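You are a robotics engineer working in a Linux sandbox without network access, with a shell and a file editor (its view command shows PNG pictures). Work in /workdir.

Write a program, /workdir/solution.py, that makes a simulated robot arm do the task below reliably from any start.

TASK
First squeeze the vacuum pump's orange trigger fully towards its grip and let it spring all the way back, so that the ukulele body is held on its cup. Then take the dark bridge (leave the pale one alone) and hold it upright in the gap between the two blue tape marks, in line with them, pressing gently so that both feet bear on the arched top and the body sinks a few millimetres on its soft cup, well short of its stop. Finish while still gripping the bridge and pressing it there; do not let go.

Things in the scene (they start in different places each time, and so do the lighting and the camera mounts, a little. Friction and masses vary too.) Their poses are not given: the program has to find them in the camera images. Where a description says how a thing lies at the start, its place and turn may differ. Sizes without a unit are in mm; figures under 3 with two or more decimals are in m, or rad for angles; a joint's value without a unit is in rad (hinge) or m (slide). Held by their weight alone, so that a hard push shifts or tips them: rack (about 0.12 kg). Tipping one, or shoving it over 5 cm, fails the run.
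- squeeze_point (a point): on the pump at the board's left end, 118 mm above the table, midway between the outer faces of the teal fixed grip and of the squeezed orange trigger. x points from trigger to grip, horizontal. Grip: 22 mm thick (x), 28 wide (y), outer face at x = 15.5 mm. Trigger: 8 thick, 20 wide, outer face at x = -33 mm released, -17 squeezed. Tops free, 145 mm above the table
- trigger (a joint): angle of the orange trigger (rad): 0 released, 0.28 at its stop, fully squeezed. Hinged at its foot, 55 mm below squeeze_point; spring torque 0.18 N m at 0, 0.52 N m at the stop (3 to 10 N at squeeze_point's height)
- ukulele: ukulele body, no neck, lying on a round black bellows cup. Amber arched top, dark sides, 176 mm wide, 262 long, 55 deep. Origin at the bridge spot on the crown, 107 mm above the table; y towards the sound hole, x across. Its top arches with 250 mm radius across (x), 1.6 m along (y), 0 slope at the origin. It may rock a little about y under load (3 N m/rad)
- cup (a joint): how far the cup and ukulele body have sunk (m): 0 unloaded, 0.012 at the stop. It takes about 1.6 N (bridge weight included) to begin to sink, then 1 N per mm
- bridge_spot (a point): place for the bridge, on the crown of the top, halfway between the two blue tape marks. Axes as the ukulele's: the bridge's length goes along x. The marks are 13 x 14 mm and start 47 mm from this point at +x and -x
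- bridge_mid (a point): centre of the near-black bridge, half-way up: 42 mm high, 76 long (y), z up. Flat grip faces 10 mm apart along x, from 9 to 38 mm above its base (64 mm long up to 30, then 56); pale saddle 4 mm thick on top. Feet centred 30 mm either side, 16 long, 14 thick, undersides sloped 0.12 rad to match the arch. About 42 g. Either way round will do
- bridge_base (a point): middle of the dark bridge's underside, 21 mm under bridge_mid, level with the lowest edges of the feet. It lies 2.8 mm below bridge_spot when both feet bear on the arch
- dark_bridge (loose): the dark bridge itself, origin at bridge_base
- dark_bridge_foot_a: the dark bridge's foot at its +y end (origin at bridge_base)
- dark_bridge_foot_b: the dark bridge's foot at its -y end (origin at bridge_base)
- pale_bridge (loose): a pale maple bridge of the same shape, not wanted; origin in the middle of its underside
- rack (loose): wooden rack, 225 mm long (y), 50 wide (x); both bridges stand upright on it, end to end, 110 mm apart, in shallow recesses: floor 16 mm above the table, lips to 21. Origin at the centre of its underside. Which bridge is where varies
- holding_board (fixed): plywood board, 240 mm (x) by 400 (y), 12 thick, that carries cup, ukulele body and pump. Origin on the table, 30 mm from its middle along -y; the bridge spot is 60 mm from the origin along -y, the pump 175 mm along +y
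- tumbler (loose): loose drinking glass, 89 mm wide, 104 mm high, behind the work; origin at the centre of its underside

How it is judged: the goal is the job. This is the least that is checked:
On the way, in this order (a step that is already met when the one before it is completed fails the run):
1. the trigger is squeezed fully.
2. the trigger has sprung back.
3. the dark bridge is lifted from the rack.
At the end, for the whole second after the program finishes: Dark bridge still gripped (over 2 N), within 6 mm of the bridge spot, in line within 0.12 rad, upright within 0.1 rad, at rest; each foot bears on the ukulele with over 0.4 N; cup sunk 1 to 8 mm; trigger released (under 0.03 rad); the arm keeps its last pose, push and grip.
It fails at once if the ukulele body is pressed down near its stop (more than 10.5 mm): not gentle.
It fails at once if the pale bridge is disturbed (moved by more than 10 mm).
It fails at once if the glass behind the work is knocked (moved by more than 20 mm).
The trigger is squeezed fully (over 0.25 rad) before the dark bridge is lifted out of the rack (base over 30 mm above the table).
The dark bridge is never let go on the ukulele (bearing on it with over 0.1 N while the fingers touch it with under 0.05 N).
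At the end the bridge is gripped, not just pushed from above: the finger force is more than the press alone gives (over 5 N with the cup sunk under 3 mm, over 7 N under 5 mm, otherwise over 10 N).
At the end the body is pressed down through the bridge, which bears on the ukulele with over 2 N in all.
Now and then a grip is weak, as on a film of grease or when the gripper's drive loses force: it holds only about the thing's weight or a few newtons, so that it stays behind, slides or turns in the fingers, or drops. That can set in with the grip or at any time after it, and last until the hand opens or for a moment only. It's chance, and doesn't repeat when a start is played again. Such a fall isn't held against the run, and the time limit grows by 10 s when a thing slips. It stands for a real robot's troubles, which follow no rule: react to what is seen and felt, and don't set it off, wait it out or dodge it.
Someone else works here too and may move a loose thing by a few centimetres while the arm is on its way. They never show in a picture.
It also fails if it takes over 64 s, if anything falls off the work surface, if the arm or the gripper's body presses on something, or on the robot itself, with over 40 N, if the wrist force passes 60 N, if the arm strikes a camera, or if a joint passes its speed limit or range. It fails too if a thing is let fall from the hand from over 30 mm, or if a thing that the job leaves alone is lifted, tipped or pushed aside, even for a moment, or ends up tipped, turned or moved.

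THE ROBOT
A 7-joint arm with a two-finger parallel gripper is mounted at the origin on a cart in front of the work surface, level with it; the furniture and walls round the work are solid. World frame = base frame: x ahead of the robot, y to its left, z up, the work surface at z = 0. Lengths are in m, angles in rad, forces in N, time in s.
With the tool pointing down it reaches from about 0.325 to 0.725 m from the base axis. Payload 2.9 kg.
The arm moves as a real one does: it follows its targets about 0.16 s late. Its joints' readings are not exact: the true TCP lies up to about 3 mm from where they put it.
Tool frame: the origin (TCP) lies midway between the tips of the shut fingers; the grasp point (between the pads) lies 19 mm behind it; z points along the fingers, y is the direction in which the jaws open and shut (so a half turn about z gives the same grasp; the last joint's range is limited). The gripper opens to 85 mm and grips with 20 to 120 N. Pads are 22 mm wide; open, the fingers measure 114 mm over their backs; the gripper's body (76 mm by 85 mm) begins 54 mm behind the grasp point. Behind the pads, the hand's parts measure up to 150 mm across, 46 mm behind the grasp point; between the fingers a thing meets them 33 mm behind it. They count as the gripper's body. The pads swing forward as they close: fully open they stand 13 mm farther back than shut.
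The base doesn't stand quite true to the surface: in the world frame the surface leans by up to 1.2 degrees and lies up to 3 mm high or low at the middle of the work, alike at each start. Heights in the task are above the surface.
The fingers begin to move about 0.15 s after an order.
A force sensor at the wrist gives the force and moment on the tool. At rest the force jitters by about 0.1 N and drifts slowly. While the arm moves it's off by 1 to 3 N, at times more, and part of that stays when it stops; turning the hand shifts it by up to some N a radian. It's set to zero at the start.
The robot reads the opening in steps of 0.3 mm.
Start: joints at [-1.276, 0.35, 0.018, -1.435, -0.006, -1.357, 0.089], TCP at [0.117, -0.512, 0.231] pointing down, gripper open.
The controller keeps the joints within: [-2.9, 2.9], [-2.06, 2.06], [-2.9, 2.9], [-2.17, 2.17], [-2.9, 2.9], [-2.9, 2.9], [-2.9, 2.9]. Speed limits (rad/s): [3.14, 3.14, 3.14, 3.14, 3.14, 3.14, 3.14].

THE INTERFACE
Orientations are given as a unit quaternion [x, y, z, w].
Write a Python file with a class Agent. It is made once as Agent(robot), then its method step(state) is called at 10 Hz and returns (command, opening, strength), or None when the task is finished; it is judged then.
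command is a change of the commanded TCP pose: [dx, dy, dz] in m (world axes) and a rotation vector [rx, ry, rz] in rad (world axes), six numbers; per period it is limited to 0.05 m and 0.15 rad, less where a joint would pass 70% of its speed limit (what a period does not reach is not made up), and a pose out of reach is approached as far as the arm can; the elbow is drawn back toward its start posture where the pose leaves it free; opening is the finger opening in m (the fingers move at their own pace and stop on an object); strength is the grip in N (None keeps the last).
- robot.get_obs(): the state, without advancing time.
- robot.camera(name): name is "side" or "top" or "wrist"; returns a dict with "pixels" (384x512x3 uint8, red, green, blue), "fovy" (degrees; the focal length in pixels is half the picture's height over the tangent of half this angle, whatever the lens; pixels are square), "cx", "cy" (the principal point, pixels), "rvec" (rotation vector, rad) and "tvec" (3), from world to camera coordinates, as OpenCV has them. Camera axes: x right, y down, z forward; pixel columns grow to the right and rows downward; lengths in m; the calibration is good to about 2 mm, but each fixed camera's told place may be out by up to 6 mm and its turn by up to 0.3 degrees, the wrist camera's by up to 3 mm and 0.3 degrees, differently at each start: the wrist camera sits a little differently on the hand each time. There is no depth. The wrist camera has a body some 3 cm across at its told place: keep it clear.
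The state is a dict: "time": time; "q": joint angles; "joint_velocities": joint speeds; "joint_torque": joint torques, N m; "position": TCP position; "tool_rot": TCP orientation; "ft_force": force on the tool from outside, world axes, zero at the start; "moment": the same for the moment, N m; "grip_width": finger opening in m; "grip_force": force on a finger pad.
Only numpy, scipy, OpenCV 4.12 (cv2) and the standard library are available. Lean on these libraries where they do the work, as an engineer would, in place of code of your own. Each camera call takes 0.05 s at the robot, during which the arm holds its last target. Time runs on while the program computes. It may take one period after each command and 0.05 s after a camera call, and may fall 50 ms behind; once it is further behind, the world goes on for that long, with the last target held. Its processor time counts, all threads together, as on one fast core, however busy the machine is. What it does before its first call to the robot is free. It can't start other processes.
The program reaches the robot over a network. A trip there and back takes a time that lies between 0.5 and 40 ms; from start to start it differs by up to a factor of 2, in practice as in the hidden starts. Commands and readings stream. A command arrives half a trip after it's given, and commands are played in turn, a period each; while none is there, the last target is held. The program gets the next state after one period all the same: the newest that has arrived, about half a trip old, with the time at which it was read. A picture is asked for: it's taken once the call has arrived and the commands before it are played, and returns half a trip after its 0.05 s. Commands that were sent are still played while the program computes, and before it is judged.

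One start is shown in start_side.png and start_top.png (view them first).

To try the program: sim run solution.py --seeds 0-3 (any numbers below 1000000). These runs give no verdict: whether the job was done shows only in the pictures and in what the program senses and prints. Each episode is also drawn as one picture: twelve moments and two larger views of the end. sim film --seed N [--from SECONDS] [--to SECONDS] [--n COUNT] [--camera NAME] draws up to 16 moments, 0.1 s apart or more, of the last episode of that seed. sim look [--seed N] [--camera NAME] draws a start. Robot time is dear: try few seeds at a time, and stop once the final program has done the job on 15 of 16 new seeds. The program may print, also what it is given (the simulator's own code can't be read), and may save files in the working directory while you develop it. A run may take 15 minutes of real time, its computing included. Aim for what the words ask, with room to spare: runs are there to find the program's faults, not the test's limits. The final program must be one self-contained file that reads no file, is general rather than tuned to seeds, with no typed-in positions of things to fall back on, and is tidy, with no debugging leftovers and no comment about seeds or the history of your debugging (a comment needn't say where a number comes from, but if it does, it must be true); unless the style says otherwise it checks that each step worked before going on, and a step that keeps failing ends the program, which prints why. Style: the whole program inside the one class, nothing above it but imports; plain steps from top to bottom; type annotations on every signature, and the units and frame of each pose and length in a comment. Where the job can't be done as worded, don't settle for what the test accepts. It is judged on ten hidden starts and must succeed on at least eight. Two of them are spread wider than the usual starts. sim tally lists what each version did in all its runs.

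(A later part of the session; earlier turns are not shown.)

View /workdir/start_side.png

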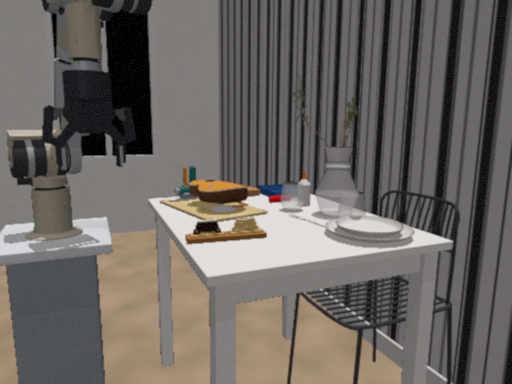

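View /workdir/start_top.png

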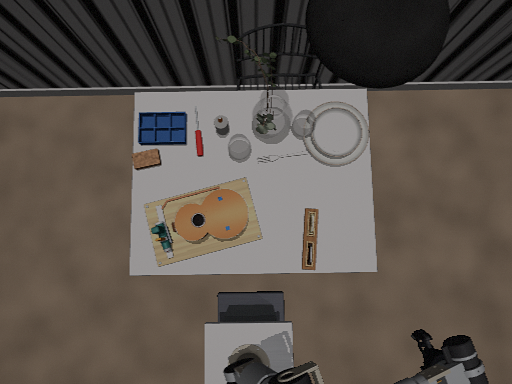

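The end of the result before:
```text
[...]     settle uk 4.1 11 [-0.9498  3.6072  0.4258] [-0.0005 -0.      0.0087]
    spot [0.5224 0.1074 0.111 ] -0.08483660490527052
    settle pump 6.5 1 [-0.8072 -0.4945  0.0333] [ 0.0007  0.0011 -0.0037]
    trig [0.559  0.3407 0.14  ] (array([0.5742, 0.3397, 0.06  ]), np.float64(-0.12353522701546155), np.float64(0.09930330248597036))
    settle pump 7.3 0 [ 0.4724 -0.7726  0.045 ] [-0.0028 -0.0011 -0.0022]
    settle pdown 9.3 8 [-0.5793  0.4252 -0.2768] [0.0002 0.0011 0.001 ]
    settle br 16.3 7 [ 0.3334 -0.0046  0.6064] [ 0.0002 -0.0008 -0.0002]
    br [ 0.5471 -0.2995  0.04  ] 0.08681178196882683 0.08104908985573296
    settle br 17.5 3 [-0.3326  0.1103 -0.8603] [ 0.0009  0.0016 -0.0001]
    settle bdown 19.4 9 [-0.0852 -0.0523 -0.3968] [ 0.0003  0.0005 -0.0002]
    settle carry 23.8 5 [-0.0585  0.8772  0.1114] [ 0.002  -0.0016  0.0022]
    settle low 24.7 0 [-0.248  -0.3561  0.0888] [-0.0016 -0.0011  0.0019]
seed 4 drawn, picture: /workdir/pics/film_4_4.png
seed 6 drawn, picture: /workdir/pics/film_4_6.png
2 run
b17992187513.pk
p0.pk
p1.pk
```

```bash
cd /workdir; cat > show.py <<'E'
import pickle,cv2,numpy as np,sys
from scipy.spatial.transform import Rotation as R
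np.set_printoptions(suppress=True,linewidth=200)
P,L=pickle.load(open(sys.argv[1],'rb'))
c=[]
for t,n,p,o in P:
    im=(255*(p['pixels'][...,::-1]/255.)**.7).astype('uint8').copy(); cv2.putText(im,f"{t} {o['time']:.1f}",(5,20),0,.6,(0,0,255),2); c.append(im)
c=c[1:]
while len(c)%4: c.append(c[0]*0)
cv2.imwrite('m.png',np.vstack([np.hstack(c[k*4:k*4+4]) for k in range(len(c)//4)]))
for t,o,p,q in L:
    if t in sys.argv[2:]: print(t,round(o['time'],2),(o['position']*1000).round(1),((o['position']-p)*1000).round(1),(R.from_quat(o['tool_rot'])*R.from_quat(q).inv()).as_rotvec().round(3),o['ft_force'].round(2),o['moment'].round(3),round(o['grip_width']*1000,1),round(o['grip_force'],1))
E
python3 show.py d/b*.pk uk squeeze release grip lift low press hold
```

View /workdir/m.png

```text
uk 0.17 [ 115.6 -509.7  226.1] [-1.9 -3.   0.3] [-0.     0.    -0.006] [-0.56 -0.24  1.13] [-0.017  0.024  0.014] 85.5 0.0
uk 0.27 [ 116.4 -509.5  226.4] [ -6.  -11.1   0.6] [-0.001 -0.    -0.021] [-0.97 -0.28  0.62] [-0.028  0.056 -0.01 ] 84.9 0.0
uk 0.37 [ 119.8 -505.1  227.8] [-10.5 -20.1   2.2] [-0.005 -0.001 -0.037] [-0.33 -0.56  0.77] [-0.037  0.033 -0.01 ] 84.9 0.0
uk 0.47 [ 125.1 -495.6  229.2] [-15.8 -28.4   3.7] [-0.008 -0.001 -0.054] [-0.43 -1.29  0.23] [-0.032  0.049  0.001] 84.9 0.0
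uk 0.57 [ 132.9 -481.6  230. ] [-21.  -36.3   4.7] [-0.009 -0.001 -0.071] [-0.61 -0.68  0.77] [-0.033  0.062  0.001] 84.9 0.0
uk 0.67 [ 144.5 -463.1  230.2] [-24.6 -43.3   5.1] [-0.009 -0.001 -0.085] [-0.35 -1.03  0.34] [-0.039  0.061  0.019] 84.9 0.0
uk 0.77 [ 158.4 -440.8  230.2] [-27.7 -49.5   5.5] [-0.009 -0.002 -0.097] [-1.31 -1.1   1.86] [-0.015  0.054 -0.002] 84.9 0.0
uk 0.87 [ 174.3 -415.1  230.3] [-30.2 -54.9   5.8] [-0.009 -0.003 -0.107] [ 0.22 -0.58  1.26] [-0.016  0.027  0.004] 84.9 0.0
uk 0.97 [ 191.8 -386.5  230.3] [-32.5 -59.6   6.1] [-0.009 -0.004 -0.116] [-1.1   0.56  0.36] [-0.011  0.021  0.016] 84.9 0.0
uk 1.07 [ 210.3 -355.7  230.3] [-34.8 -63.7   6.4] [-0.01  -0.004 -0.123] [-0.87 -0.73 -0.05] [-0.007  0.023 -0.011] 84.9 0.0
uk 1.17 [ 229.1 -323.6  230.2] [-37.5 -67.8   6.8] [-0.012 -0.002 -0.13 ] [ 0.18 -0.04  1.44] [-0.004  0.053  0.001] 84.9 0.0
uk 1.27 [ 248.7 -290.   230. ] [-39.8 -71.    6.9] [-0.012 -0.003 -0.138] [-0.65 -1.81  1.44] [-0.05   0.084 -0.004] 84.9 0.0
uk 1.37 [ 270.3 -253.6  229.6] [-40.2 -71.7   6.9] [-0.01  -0.002 -0.14 ] [-0.04 -0.82  0.09] [0.011 0.048 0.015] 84.9 0.0
uk 1.47 [ 292.9 -217.3  229.3] [-39.6 -72.3   6.9] [-0.011 -0.004 -0.139] [-0.32  0.17  0.72] [ 0.009  0.044 -0.011] 84.9 0.0
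uk 1.57 [ 315.7 -180.   229. ] [-38.2 -71.1   6.9] [-0.011 -0.005 -0.135] [-0.07 -2.11  1.9 ] [-0.004  0.035 -0.007] 84.9 0.0
uk 1.67 [ 338.6 -142.   228.7] [-36.2 -68.1   6.9] [-0.012 -0.007 -0.126] [-1.42 -0.28  0.43] [ 0.01  -0.007 -0.02 ] 84.9 0.0
uk 1.77 [ 357.4 -104.3  227.2] [-37.1 -63.6   5.8] [-0.011 -0.004 -0.118] [-0.83 -0.22  0.59] [-0.023  0.031 -0.003] 84.9 0.0
uk 1.87 [376.8 -69.3 226.7] [-36.2 -59.8   5.6] [-0.008 -0.004 -0.113] [-1.04  0.23  0.85] [ 0.04   0.016 -0.002] 84.9 0.0
uk 1.97 [395.8 -37.  226.5] [-34.2 -56.1   5.7] [-0.008 -0.005 -0.105] [-1.05  0.03 -0.39] [ 0.026  0.036 -0.002] 84.9 0.0
uk 2.07 [414.   -6.7 226.3] [-31.1 -51.2   5.7] [-0.008 -0.007 -0.095] [-1.04 -0.31  0.24] [ 0.015  0.04  -0.005] 84.9 0.0
uk 2.17 [430.8  21.3 226.1] [-27.4 -45.1   5.7] [-0.007 -0.01  -0.083] [-0.05  0.17  0.15] [ 0.016  0.03  -0.003] 84.9 0.0
uk 2.27 [444.9  46.  225.9] [-23.9 -38.2   5.7] [-0.007 -0.01  -0.069] [-0.17  0.56  0.26] [ 0.026  0.027 -0.002] 84.9 0.0
uk 2.37 [456.9  67.1 225.8] [-19.7 -30.4   5.6] [-0.006 -0.011 -0.054] [-1.14  0.92  0.1 ] [ 0.028  0.031 -0.01 ] 84.9 0.0
uk 2.47 [466.5  84.1 225.6] [-15.1 -21.8   5.5] [-0.005 -0.011 -0.037] [-0.39  0.55  1.07] [ 0.035  0.019 -0.011] 84.9 0.0
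uk 2.57 [473.4  97.4 225.4] [-10.  -11.4   5.4] [-0.005 -0.011 -0.016] [0.06 0.27 1.  ] [ 0.045  0.026 -0.01 ] 84.9 0.0
uk 2.67 [478.5 105.4 225.6] [-4.9 -3.4  5.6] [-0.003 -0.012 -0.001] [-0.24  0.93  0.94] [ 0.065  0.032 -0.013] 84.9 0.0
uk 2.77 [481.6 106.6 225.6] [-1.8 -2.2  5.6] [-0.003 -0.013  0.001] [-0.77  0.22  0.59] [ 0.026  0.046 -0.013] 84.9 0.0
uk 2.87 [483.3 103.5 225.5] [-0.1 -5.3  5.5] [-0.005 -0.013 -0.004] [-0.67 -0.69  0.42] [-0.033  0.033 -0.018] 84.9 0.0
uk 2.97 [484.3 100.9 225.5] [ 1.  -7.9  5.5] [-0.007 -0.012 -0.007] [-0.61 -0.59  0.64] [-0.024  0.039 -0.008] 84.9 0.0
uk 3.07 [484.8 101.8 224.8] [ 1.4 -7.   4.8] [-0.006 -0.011 -0.006] [-0.39 -0.19  0.8 ] [-0.015  0.042 -0.018] 84.9 0.0
uk 3.17 [484.3 105.3 223.6] [ 1.  -3.5  3.6] [-0.003 -0.007 -0.002] [-0.57 -0.04  0.9 ] [ 0.004  0.051 -0.008] 84.9 0.0
uk 3.27 [483.5 109.7 222.4] [0.1 0.9 2.4] [-0.    -0.004  0.005] [-0.73 -0.52  0.82] [ 0.     0.032 -0.015] 84.9 0.0
uk 3.37 [482.5 114.7 221.4] [-0.8  5.9  1.4] [ 0.002 -0.002  0.013] [-0.64  0.35  0.96] [ 0.015  0.027 -0.009] 84.9 0.0
uk 3.47 [482.3 116.3 220.6] [-1.1  7.5  0.6] [0.004 0.    0.015] [-0.62  0.11  0.67] [ 0.017  0.035 -0.007] 84.9 0.0
uk 3.57 [482.5 114.  220. ] [-0.8  5.2  0. ] [0.003 0.001 0.009] [-0.76 -0.45  0.48] [ 0.005  0.032 -0.003] 84.9 0.0
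uk 3.67 [483.  109.9 219.6] [-0.4  1.1 -0.4] [0.001 0.002 0.001] [-1.25 -0.17  0.35] [ 0.009  0.044 -0.009] 84.9 0.0
uk 3.77 [483.8 105.7 219.5] [ 0.5 -3.1 -0.5] [ 0.     0.001 -0.008] [-0.87 -0.57  0.91] [-0.024  0.032 -0.   ] 84.9 0.0
uk 3.87 [484.4 104.2 219.5] [ 1.  -4.6 -0.5] [ 0.     0.001 -0.011] [-0.75 -0.41  0.23] [-0.018  0.044 -0.011] 84.9 0.0
uk 3.97 [484.3 105.2 219.6] [ 0.9 -3.6 -0.4] [ 0.001  0.    -0.009] [-0.63  0.18  0.36] [ 0.002  0.039 -0.023] 84.9 0.0
uk 4.07 [483.9 107.7 219.7] [ 0.6 -1.1 -0.3] [ 0.001 -0.    -0.003] [-0.86 -0.39  0.69] [-0.015  0.04  -0.015] 84.9 0.0
squeeze 9.49 [589.  338.3 112.9] [1.  0.1 0.9] [ 0.001 -0.002 -0.001] [-0.54 -0.86  0.51] [-0.026  0.026 -0.037] 84.9 0.0
squeeze 9.59 [589.1 338.4 112.9] [1.1 0.2 0.9] [ 0.001 -0.003 -0.001] [-0.46 -0.89  0.55] [-0.01   0.022 -0.03 ] 82.6 0.0
squeeze 9.69 [588.3 338.3 113.1] [0.4 0.  1.1] [ 0.001 -0.    -0.01 ] [-8.68 -3.54  5.01] [-0.291  1.192 -0.038] 69.2 1.9
squeeze 9.79 [587.7 339.5 113.5] [-0.2  1.2  1.5] [ 0.002 -0.    -0.   ] [-6.82 -1.5   8.02] [-0.221  1.403 -0.026] 54.9 3.5
squeeze 9.89 [587.9 339.6 114.2] [-0.   1.3  2.2] [ 0.002 -0.001  0.003] [-9.04 -2.7  11.11] [-0.47   1.826 -0.007] 39.5 5.3
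squeeze 9.99 [585.8 339.8 114.9] [-2.1  1.5  2.9] [ 0.002  0.004 -0.009] [-13.72  -2.12  15.97] [-0.429  3.543 -0.013] 31.8 36.3
squeeze 10.09 [585.8 339.7 114.8] [-2.1  1.5  2.8] [ 0.001  0.004 -0.01 ] [-11.73  -2.44  17.25] [-0.552  3.246 -0.05 ] 31.8 37.3
squeeze 10.19 [585.8 339.8 114.9] [-2.1  1.5  2.9] [ 0.001  0.004 -0.01 ] [-10.37  -2.17  14.44] [-0.518  3.042 -0.036] 31.8 37.6
squeeze 10.29 [585.8 339.8 114.9] [-2.1  1.5  2.9] [ 0.001  0.004 -0.01 ] [-9.33 -1.67 13.16] [-0.429  2.896 -0.038] 31.8 37.8
squeeze 10.39 [585.8 339.8 114.9] [-2.1  1.5  2.9] [ 0.001  0.004 -0.01 ] [-9.89 -1.91 13.57] [-0.465  2.965 -0.043] 31.8 37.7
squeeze 10.49 [585.8 339.8 114.9] [-2.1  1.5  2.9] [ 0.001  0.004 -0.01 ] [-9.84 -1.86 13.6 ] [-0.466  2.966 -0.041] 31.8 37.7
squeeze 10.59 [585.8 339.8 114.9] [-2.1  1.5  2.9] [ 0.001  0.004 -0.01 ] [-9.97 -1.94 13.73] [-0.462  2.963 -0.047] 31.8 37.7
squeeze 10.69 [585.8 339.8 114.9] [-2.2  1.5  2.9] [ 0.001  0.004 -0.01 ] [-10.02  -1.91  13.78] [-0.476  2.965 -0.027] 31.8 37.6
squeeze 10.79 [585.8 339.8 114.9] [-2.1  1.6  2.9] [ 0.001  0.004 -0.01 ] [-9.99 -1.98 13.81] [-0.47   2.985 -0.04 ] 31.8 37.6
squeeze 10.89 [585.8 339.8 114.9] [-2.1  1.5  2.9] [ 0.001  0.004 -0.009] [-9.99 -1.9  13.81] [-0.494  2.999 -0.036] 31.8 37.6
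release 11.07 [585.8 339.8 114.9] [-2.1  1.5  2.9] [ 0.001  0.004 -0.01 ] [-10.04  -1.97  13.82] [-0.474  2.992 -0.033] 31.8 37.6
release 11.17 [585.5 339.8 114.7] [-2.4  1.5  2.7] [0.001 0.004 0.003] [-14.67  -4.36  12.32] [-0.607  2.413 -0.031] 34.2 6.0
release 11.27 [586.4 339.5 114. ] [-1.5  1.2  2. ] [ 0.001  0.003 -0.01 ] [-6.1  -0.95  5.07] [-0.099  1.263 -0.018] 48.7 3.4
release 11.37 [586.6 339.6 112.1] [-1.3  1.4  0.1] [ 0.001  0.003 -0.01 ] [-4.19 -0.37 -3.  ] [ 0.04   0.581 -0.068] 63.6 1.6
release 11.47 [589.3 339.  113. ] [1.4 0.7 1. ] [ 0.002 -0.003 -0.008] [-0.53 -0.47  1.72] [-0.009  0.009 -0.032] 77.2 0.0
release 11.57 [589.6 338.2 113.1] [ 1.7 -0.1  1.1] [ 0.001 -0.004 -0.006] [-0.62 -0.53  0.99] [ 0.011  0.033 -0.011] 84.9 0.0
release 11.67 [589.6 338.  113. ] [ 1.6 -0.3  1. ] [ 0.001 -0.004 -0.004] [-0.46 -0.7   0.93] [-0.026  0.047 -0.005] 84.9 0.0
release 11.77 [589.6 338.3 113.3] [1.7 0.  1.3] [ 0.002 -0.004 -0.003] [-0.37 -0.41  0.9 ] [-0.025  0.04  -0.032] 84.9 0.0
release 11.87 [589.6 338.4 113.4] [1.6 0.1 1.4] [ 0.002 -0.004 -0.003] [-0.5  -0.51  0.69] [-0.02   0.043 -0.011] 84.9 0.0
release 11.97 [589.5 338.5 113.6] [1.6 0.2 1.6] [ 0.002 -0.004 -0.002] [-0.85 -0.63  0.99] [-0.021  0.045 -0.022] 84.9 0.0
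release 12.14 [589.4 338.7 113.3] [ 1.5  0.4 -7.8] [ 0.002 -0.003 -0.001] [-0.87 -0.7   0.43] [-0.032  0.035 -0.019] 84.9 0.0
release 12.24 [589.3 338.5 116. ] [  1.4   0.3 -27. ] [ 0.    -0.001 -0.001] [-0.74 -0.81  0.06] [-0.012  0.032 -0.026] 84.9 0.0
release 12.34 [589.  336.9 125.8] [  1.1  -1.3 -43.3] [-0.005  0.004 -0.003] [ 0.12 -1.18 -0.27] [-0.029  0.043 -0.013] 84.9 0.0
release 12.44 [589.6 337.5 146.4] [  1.7  -0.8 -44.5] [-0.004  0.003 -0.003] [-0.25 -0.71  0.98] [-0.009  0.037 -0.014] 84.9 0.0
release 12.54 [589.7 338.7 168.4] [  1.7   0.5 -31.6] [-0.001  0.003 -0.003] [-0.69 -0.69  1.68] [-0.013  0.025 -0.013] 84.9 0.0
grip 19.57 [ 547.6 -299.6   38. ] [ 0.5 -0.1  2. ] [-0.001 -0.003  0.   ] [-0.67 -0.18  0.97] [-0.006  0.044 -0.015] 49.9 0.0
grip 19.68 [ 547.8 -299.7   38.3] [ 0.7 -0.2  2.3] [-0.002 -0.003  0.   ] [-0.55 -0.19  0.84] [-0.002  0.025 -0.025] 47.5 0.0
grip 19.77 [ 547.7 -299.7   38.4] [ 0.7 -0.2  2.4] [-0.002 -0.003  0.   ] [-0.67 -0.24  0.76] [-0.011  0.049 -0.014] 33.0 0.0
grip 19.88 [ 547.7 -299.7   38.5] [ 0.7 -0.2  2.4] [-0.002 -0.004  0.   ] [-0.57 -0.21  0.76] [ 0.003  0.047 -0.012] 17.8 0.0
grip 19.98 [ 547.8 -299.6   38.6] [ 0.7 -0.2  2.5] [-0.002 -0.004  0.   ] [-0.79 -0.04  0.86] [ 0.014  0.072 -0.019] 8.3 51.9
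grip 20.07 [ 547.8 -299.6   38.6] [ 0.7 -0.2  2.5] [-0.002 -0.004  0.   ] [-0.59 -0.07  1.06] [ 0.005  0.023 -0.021] 8.3 51.9
grip 20.18 [ 547.8 -299.6   38.5] [ 0.7 -0.2  2.5] [-0.002 -0.004  0.   ] [-0.91  0.19  1.37] [ 0.043  0.096 -0.022] 8.3 52.0
grip 20.27 [ 547.8 -299.6   38.5] [ 0.7 -0.2  2.5] [-0.002 -0.004  0.   ] [-1.06  0.23  1.39] [ 0.059  0.092 -0.027] 8.3 52.0
grip 20.38 [ 547.8 -299.6   38.5] [ 0.7 -0.2  2.5] [-0.002 -0.004  0.   ] [-0.99  0.25  1.46] [ 0.049  0.104 -0.035] 8.3 52.0
grip 20.48 [ 547.8 -299.6   38.6] [ 0.7 -0.2  2.5] [-0.002 -0.004  0.   ] [-0.93  0.3   1.48] [ 0.083  0.085 -0.029] 8.3 52.0
lift 20.66 [ 547.9 -299.6   38.7] [ 0.8 -0.2 -6.5] [-0.002 -0.004  0.   ] [-0.71  0.2  -0.13] [ 0.038  0.062 -0.018] 8.3 51.9
lift 20.76 [ 547.1 -299.2   42. ] [  0.    0.2 -26.1] [-0.001 -0.003  0.001] [-0.44 -0.56  0.13] [-0.013 -0.007 -0.009] 8.3 51.9
lift 20.86 [ 545.1 -298.3   54.9] [ -2.    1.2 -43.1] [ 0.002  0.002 -0.   ] [-1.42 -0.11 -0.28] [-0.005  0.03  -0.012] 8.3 51.9
lift 20.96 [ 545.9 -298.9   78.4] [ -1.2   0.5 -49.5] [0.    0.001 0.   ] [-0.84  0.75  0.32] [-0.009  0.05  -0.017] 8.3 51.9
lift 21.06 [ 546.6 -299.2  105.8] [ -0.4   0.2 -45. ] [-0.    -0.001  0.   ] [-1.28 -0.67  0.59] [ 0.012  0.04  -0.011] 8.3 51.9
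lift 21.16 [ 547.1 -299.5  131.5] [  0.   -0.1 -28.5] [-0.002 -0.002  0.   ] [-1.08 -0.36  1.11] [ 0.014  0.055 -0.026] 8.3 51.9
lift 21.26 [ 547.1 -299.6  149.1] [  0.   -0.2 -10.9] [-0.002 -0.004  0.   ] [-0.92  0.71  1.02] [-0.025  0.04  -0.026] 8.3 51.9
lift 21.36 [ 547.  -299.5  157.2] [-0.1 -0.  -2.8] [-0.002 -0.003  0.   ] [-0.59  0.04  0.95] [-0.001  0.035 -0.018] 8.3 51.9
lift 21.46 [ 547.  -299.4  159.9] [-0.   0.1 -0.1] [-0.001 -0.002  0.   ] [-0.71  0.15  0.77] [ 0.004  0.044 -0.01 ] 8.3 51.9
low 24.02 [522.  107.2 159.4] [-0.4 -0.2  2. ] [-0.     0.003 -0.002] [-0.36  0.02  0.14] [ 0.002  0.029 -0.023] 8.3 51.9
low 24.12 [522.8 107.6 158.5] [0.4 0.1 7.3] [ 0.001  0.001 -0.002] [-0.63 -0.36  0.28] [-0.006  0.044 -0.007] 8.3 51.9
low 24.22 [525.1 108.3 156.3] [ 2.7  0.9 12.4] [ 0.003 -0.004 -0.002] [-0.46 -0.2   0.99] [ 0.    -0.004 -0.024] 8.3 51.9
low 24.32 [524.5 108.3 149.8] [ 2.1  0.9 12.2] [ 0.003 -0.003 -0.002] [-0.48  0.17  0.48] [0.009 0.023 0.007] 8.3 51.9
low 24.42 [523.6 108.  142.8] [1.2 0.6 7.8] [ 0.002 -0.    -0.002] [-0.97 -0.18  0.01] [-0.016  0.048 -0.021] 8.3 51.9
low 24.52 [523.  107.9 138. ] [0.6 0.5 3. ] [ 0.002  0.001 -0.002] [-0.68 -0.15 -0.11] [ 0.006  0.039 -0.016] 8.3 51.9
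low 24.62 [522.8 107.8 135.8] [0.4 0.4 0.7] [ 0.002  0.001 -0.002] [-0.57  0.32  0.17] [-0.018  0.038 -0.016] 8.3 51.9
low 24.72 [522.7 107.8 134.9] [ 0.2  0.4 -0.1] [ 0.002  0.001 -0.002] [-0.72 -0.11  0.22] [ 0.001  0.045 -0.006] 8.3 51.9
low 24.82 [522.6 107.7 134.7] [ 0.2  0.3 -0.4] [ 0.002  0.001 -0.002] [-0.71 -0.2   0.44] [-0.002  0.057 -0.003] 8.3 51.9
low 24.92 [522.5 107.7 134.5] [ 0.1  0.3 -0.5] [ 0.002  0.001 -0.002] [-0.59 -0.18  0.36] [-0.013  0.057 -0.003] 8.3 51.9
low 25.02 [522.4 107.7 134.3] [-0.   0.2 -0.7] [ 0.001  0.002 -0.002] [-0.7  -0.1   0.49] [-0.003  0.047 -0.024] 8.3 51.9
low 25.12 [522.2 107.6 134.2] [-0.2  0.2 -0.8] [ 0.001  0.002 -0.002] [-0.56  0.01  0.5 ] [0.002 0.05  0.003] 8.3 51.9
low 25.22 [522.1 107.6 134.1] [-0.3  0.2 -0.9] [ 0.001  0.002 -0.002] [-0.68  0.06  0.45] [-0.005  0.048 -0.017] 8.3 51.9
press 25.39 [521.9 107.5 133.9] [-0.5  0.1 -0.4] [ 0.001  0.003 -0.002] [-0.59  0.09  0.57] [-0.001  0.054 -0.018] 8.3 51.9
press 25.49 [521.9 107.5 133.7] [-0.5  0.1  0. ] [ 0.001  0.003 -0.002] [-0.74 -0.1   0.52] [-0.002  0.049 -0.013] 8.3 51.9
press 25.59 [522.2 107.6 133.3] [-0.2  0.2  0.3] [ 0.001  0.002 -0.002] [-0.66 -0.06  0.36] [-0.004  0.022 -0.005] 8.3 51.9
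press 25.69 [522.5 107.7 132.8] [0.1 0.3 0.6] [ 0.002  0.002 -0.002] [-0.56  0.12  0.38] [ 0.009  0.027 -0.001] 8.3 51.9
press 25.79 [522.8 107.8 132.4] [0.4 0.4 0.8] [ 0.002  0.001 -0.002] [-0.51  0.1   0.51] [ 0.01   0.039 -0.02 ] 8.3 51.9
press 25.89 [523.1 107.9 131.9] [0.7 0.5 1.1] [ 0.002  0.    -0.002] [-0.61  0.06  0.42] [ 0.002  0.044 -0.012] 8.3 51.9
press 25.99 [522.8 107.8 130.9] [0.3 0.4 0.8] [ 0.002  0.001 -0.002] [-0.78 -0.18  0.47] [-0.008  0.043 -0.015] 8.3 51.9
press 26.09 [522.6 107.8 130.1] [0.2 0.4 0.7] [ 0.002  0.001 -0.002] [-0.8  -0.22  0.25] [-0.016  0.041 -0.012] 8.3 51.9
press 26.19 [522.5 107.7 129.4] [0.1 0.3 0.6] [ 0.002  0.001 -0.002] [-0.65 -0.13  0.21] [ 0.004  0.046 -0.004] 8.3 51.9
press 26.29 [522.5 107.7 128.6] [0.1 0.3 0.6] [ 0.002  0.001 -0.002] [-0.56 -0.08  0.72] [-0.002  0.004 -0.014] 8.3 52.0
press 26.39 [522.8 107.7 128.3] [0.4 0.3 0.9] [ 0.002  0.001 -0.002] [-0.61 -0.11  2.21] [-0.013  0.018 -0.001] 8.3 52.2
press 26.49 [522.8 107.6 127.6] [0.4 0.2 1. ] [ 0.002  0.    -0.002] [-0.65 -0.07  2.9 ] [-0.015  0.018 -0.008] 8.3 52.2
press 26.59 [522.8 107.7 126.9] [0.4 0.2 1. ] [ 0.002  0.    -0.002] [-0.51 -0.05  3.63] [-0.019  0.001 -0.008] 8.3 52.3
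press 26.69 [522.8 107.7 126.2] [0.3 0.3 1. ] [ 0.002  0.001 -0.002] [-0.43  0.11  4.46] [-0.016 -0.001 -0.036] 8.3 52.4
press 26.79 [522.8 107.7 125.5] [0.3 0.3 1. ] [ 0.002  0.001 -0.002] [-0.52  0.13  5.39] [-0.026 -0.012 -0.008] 8.3 52.5
hold 26.89 [522.8 107.7 124.8] [0.3 0.3 0.3] [ 0.002  0.001 -0.002] [-0.39  0.08  5.61] [-0.023 -0.01  -0.016] 8.3 52.6
hold 26.99 [522.8 107.7 124.5] [ 0.3  0.2 -0. ] [ 0.002  0.001 -0.002] [-0.71 -0.    5.8 ] [-0.02   0.022 -0.007] 8.3 52.6
hold 27.09 [522.8 107.7 124.4] [ 0.3  0.3 -0.1] [ 0.002  0.001 -0.002] [-0.69 -0.04  6.  ] [-0.011  0.025 -0.016] 8.3 52.6
hold 27.19 [522.8 107.7 124.3] [ 0.3  0.2 -0.2] [ 0.002  0.    -0.002] [-0.65  0.09  6.13] [-0.027  0.005 -0.006] 8.3 52.6
hold 27.29 [522.8 107.7 124.3] [ 0.3  0.3 -0.3] [ 0.002  0.    -0.002] [-0.5  -0.    6.21] [-0.022 -0.019 -0.027] 8.3 52.6
hold 27.39 [522.7 107.6 124.2] [ 0.3  0.2 -0.3] [ 0.002  0.    -0.002] [-0.53  0.05  6.1 ] [-0.035 -0.02  -0.012] 8.3 52.6
hold 27.49 [522.7 107.7 124.2] [ 0.3  0.3 -0.4] [ 0.002  0.    -0.002] [-0.46 -0.06  6.19] [-0.011 -0.024 -0.013] 8.3 52.6
hold 27.59 [522.7 107.7 124.1] [ 0.3  0.3 -0.4] [ 0.002  0.    -0.002] [-0.49  0.02  6.36] [-0.022 -0.024 -0.024] 8.3 52.6
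hold 27.69 [522.8 107.7 124.1] [ 0.3  0.3 -0.4] [ 0.002  0.    -0.002] [-0.53 -0.02  6.29] [-0.019 -0.026 -0.017] 8.3 52.6
hold 27.79 [522.7 107.7 124.1] [ 0.3  0.3 -0.5] [ 0.002  0.    -0.002] [-0.55 -0.01  6.32] [-0.019 -0.026 -0.007] 8.3 52.6
hold 27.89 [522.7 107.7 124. ] [ 0.3  0.3 -0.5] [ 0.002  0.    -0.002] [-0.52 -0.01  6.51] [-0.011 -0.013 -0.013] 8.3 52.6
hold 27.99 [522.7 107.6 124. ] [ 0.3  0.2 -0.5] [ 0.002  0.    -0.002] [-0.57  0.07  6.44] [-0.003 -0.016 -0.012] 8.3 52.6
hold 28.09 [522.7 107.7 124. ] [ 0.3  0.3 -0.5] [ 0.002 -0.    -0.002] [-0.54  0.16  6.58] [-0.004 -0.027 -0.017] 8.3 52.6
hold 28.19 [522.7 107.7 123.9] [ 0.3  0.3 -0.6] [ 0.002 -0.    -0.002] [-0.56 -0.02  6.57] [ 0.    -0.023 -0.004] 8.3 52.6
hold 28.29 [522.7 107.6 123.9] [ 0.3  0.2 -0.6] [ 0.002 -0.    -0.002] [-0.51  0.08  6.62] [ 0.008 -0.021 -0.037] 8.3 52.7
hold 28.39 [522.7 107.6 123.9] [ 0.3  0.2 -0.7] [ 0.002 -0.    -0.002] [-0.47  0.06  6.6 ] [-0.009 -0.017 -0.014] 8.3 52.7
hold 28.49 [522.7 107.7 123.8] [ 0.3  0.3 -0.7] [ 0.002 -0.    -0.002] [-0.41  0.09  6.53] [ 0.009 -0.034 -0.031] 8.3 52.7
hold 28.59 [522.7 107.7 123.8] [ 0.3  0.3 -0.7] [ 0.002 -0.    -0.002] [-0.47  0.08  6.59] [ 0.004 -0.021 -0.032] 8.3 52.7
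hold 28.69 [522.7 107.7 123.8] [ 0.3  0.3 -0.7] [ 0.002 -0.    -0.002] [-0.49  0.1   6.54] [-0.017 -0.019 -0.022] 8.3 52.7
hold 28.79 [522.7 107.7 123.8] [ 0.3  0.3 -0.8] [ 0.002 -0.    -0.002] [-0.53  0.08  6.52] [-0.014 -0.023 -0.018] 8.3 52.7
```

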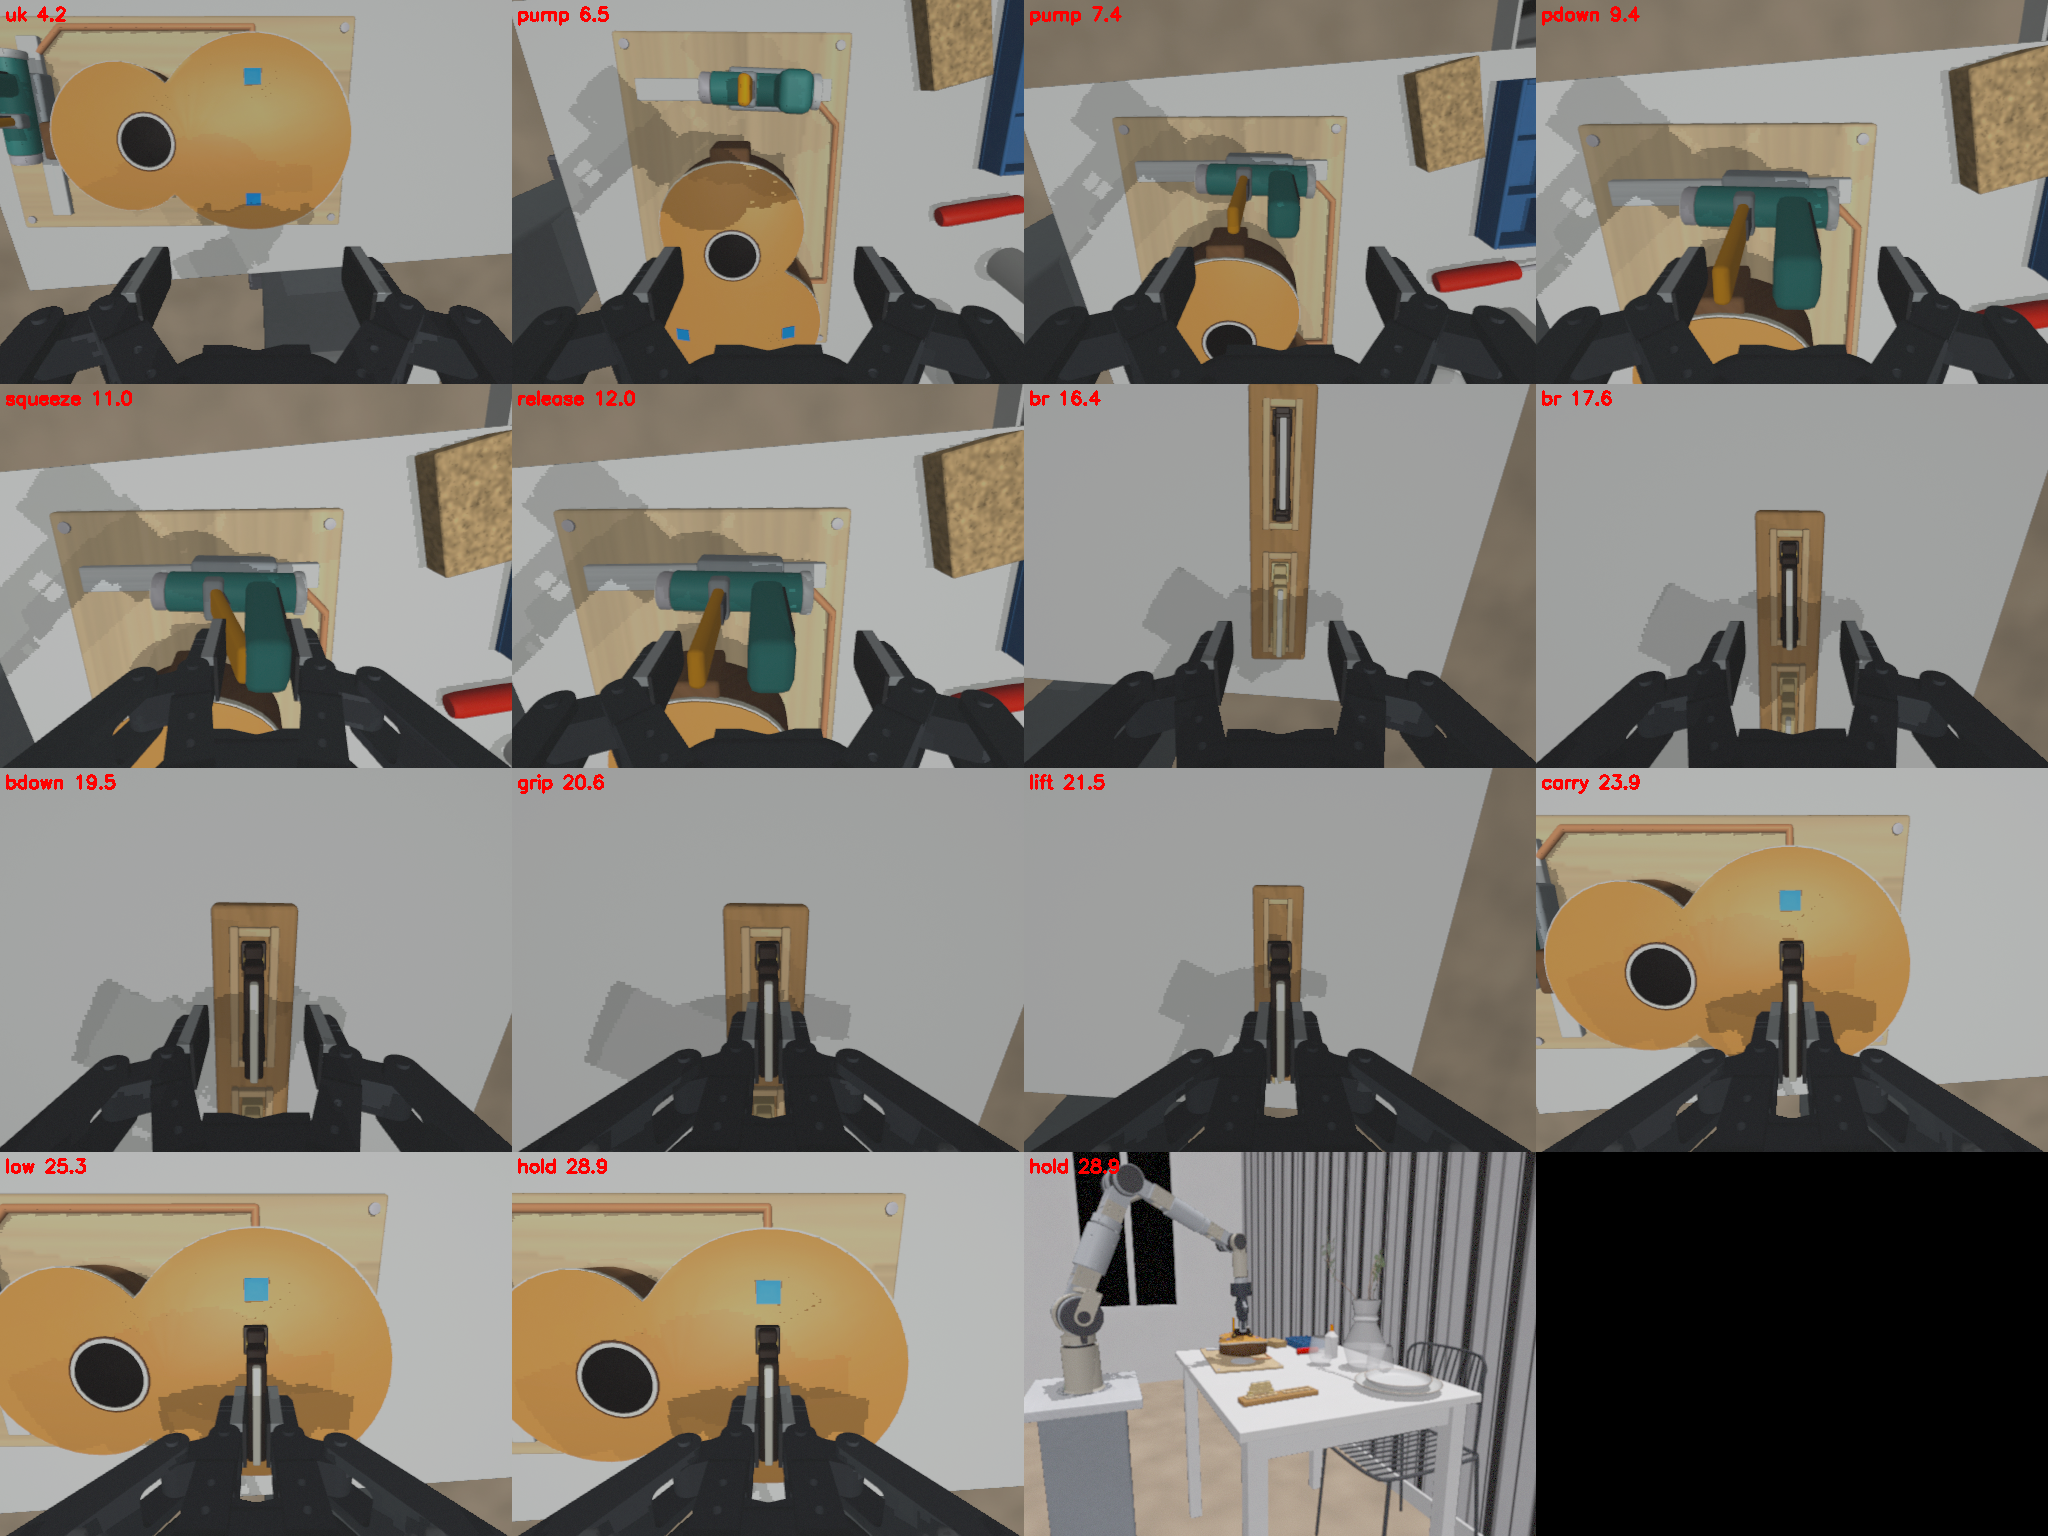

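```bash
cd /workdir; mv d/b*.pk d/b6.pk; cat > t3.py <<'E'
import pickle,cv2,numpy as np
P1,_=pickle.load(open('d/p1.pk','rb')); P2,_=pickle.load(open('d/b6.pk','rb'))
def z(im,x,y,w,h,s): return cv2.resize(im[y:y+h,x:x+w],None,fx=s,fy=s,interpolation=0)
def maps(px):
    f=px.astype('f4'); hi=f.max(2); g=(hi-f.min(2)<.2*hi)&(hi>60); g&=hi>=np.percentile(hi[g],60); w=np.median(f[g],0); print(w); f/=w
    v=f.max(2); ch=(v-f.min(2))/(v+.15)
    return f,v,ch
T=[(P1[2][1],222,130),(P1[3][1],230,90),(P2[7][2],226,5),(P2[8][2],222,135),(P2[10][2],222,165),(P2[14][2],222,165)]
r=[[],[],[]]
for c,x,y in T:
    f,v,ch=maps(c['pixels'])
    r[0].append(z((255*np.clip(f[...,::-1],0,1)**.7).astype('u1'),x,y,64,160,4))
    r[1].append(z(cv2.applyColorMap((255*np.clip(v,0,1)).astype('u1'),cv2.COLORMAP_JET),x,y,64,160,4))
    r[2].append(z(cv2.applyColorMap((255*np.clip(ch*2,0,1)).astype('u1'),cv2.COLORMAP_JET),x,y,64,160,4))
cv2.imwrite('m.png',np.vstack([np.hstack(a) for a in r]))
p=P2[14][2]['pixels']; print(p[170:225:2,256], p[240,244:270])
print(P2[2][2]['pixels'][150:180:3,250], P1[1][1]['pixels'][170,0:35:4])
E
python3 t3.py
```

View /workdir/m.png

```text
[134. 137. 136.]
[134. 137. 135.]
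[130. 132. 131.]
[132. 134. 133.]
[131. 133. 132.]
[161. 163. 162.]
[[163 141  80]
 [153 124  70]
 [ 15  13  13]
 [ 14  13  12]
 [ 16  13  13]
 [ 27  21  20]
 [ 34  27  26]
 [ 35  29  27]
 [ 34  29  26]
 [ 33  27  25]
 [ 27  21  20]
 [ 15  14  13]
 [ 16  15  13]
 [ 17  15  13]
 [ 24  20  17]
 [ 30  25  22]
 [ 30  25  23]
 [ 29  25  21]
 [ 15  14  12]
 [ 16  14  13]
 [ 16  14  13]
 [ 35  33  29]
 [ 88  89  81]
 [139 140 129]
 [162 164 163]
 [162 165 163]
 [162 165 163]
 [162 164 163]] [[ 43  46  47]
 [ 23  24  25]
 [ 18  16  17]
 [ 20  17  15]
 [ 24  20  18]
 [ 30  25  22]
 [ 30  25  22]
 [ 29  23  20]
 [ 75  74  67]
 [145 147 137]
 [162 164 160]
 [162 164 163]
 [162 164 163]
 [161 164 162]
 [162 164 163]
 [162 163 153]
 [112 112 102]
 [ 47  46  41]
 [ 25  20  18]
 [ 27  22  19]
 [ 26  19  17]
 [ 23  18  17]
 [ 19  16  16]
 [ 19  19  20]
 [ 53  56  57]
 [ 63  66  67]]
[[140 118  85]
 [134 115  82]
 [ 93  79  58]
 [ 25  19  15]
 [ 25  17  12]
 [ 31  25  19]
 [120 120 111]
 [ 98  64  27]
 [ 99  65  30]
 [ 98  64  28]] [[27 19 15]
 [26 18 14]
 [28 20 15]
 [27 18 14]
 [25 17 14]
 [26 19 15]
 [28 21 15]
 [26 19 14]
 [66 58 42]]
```

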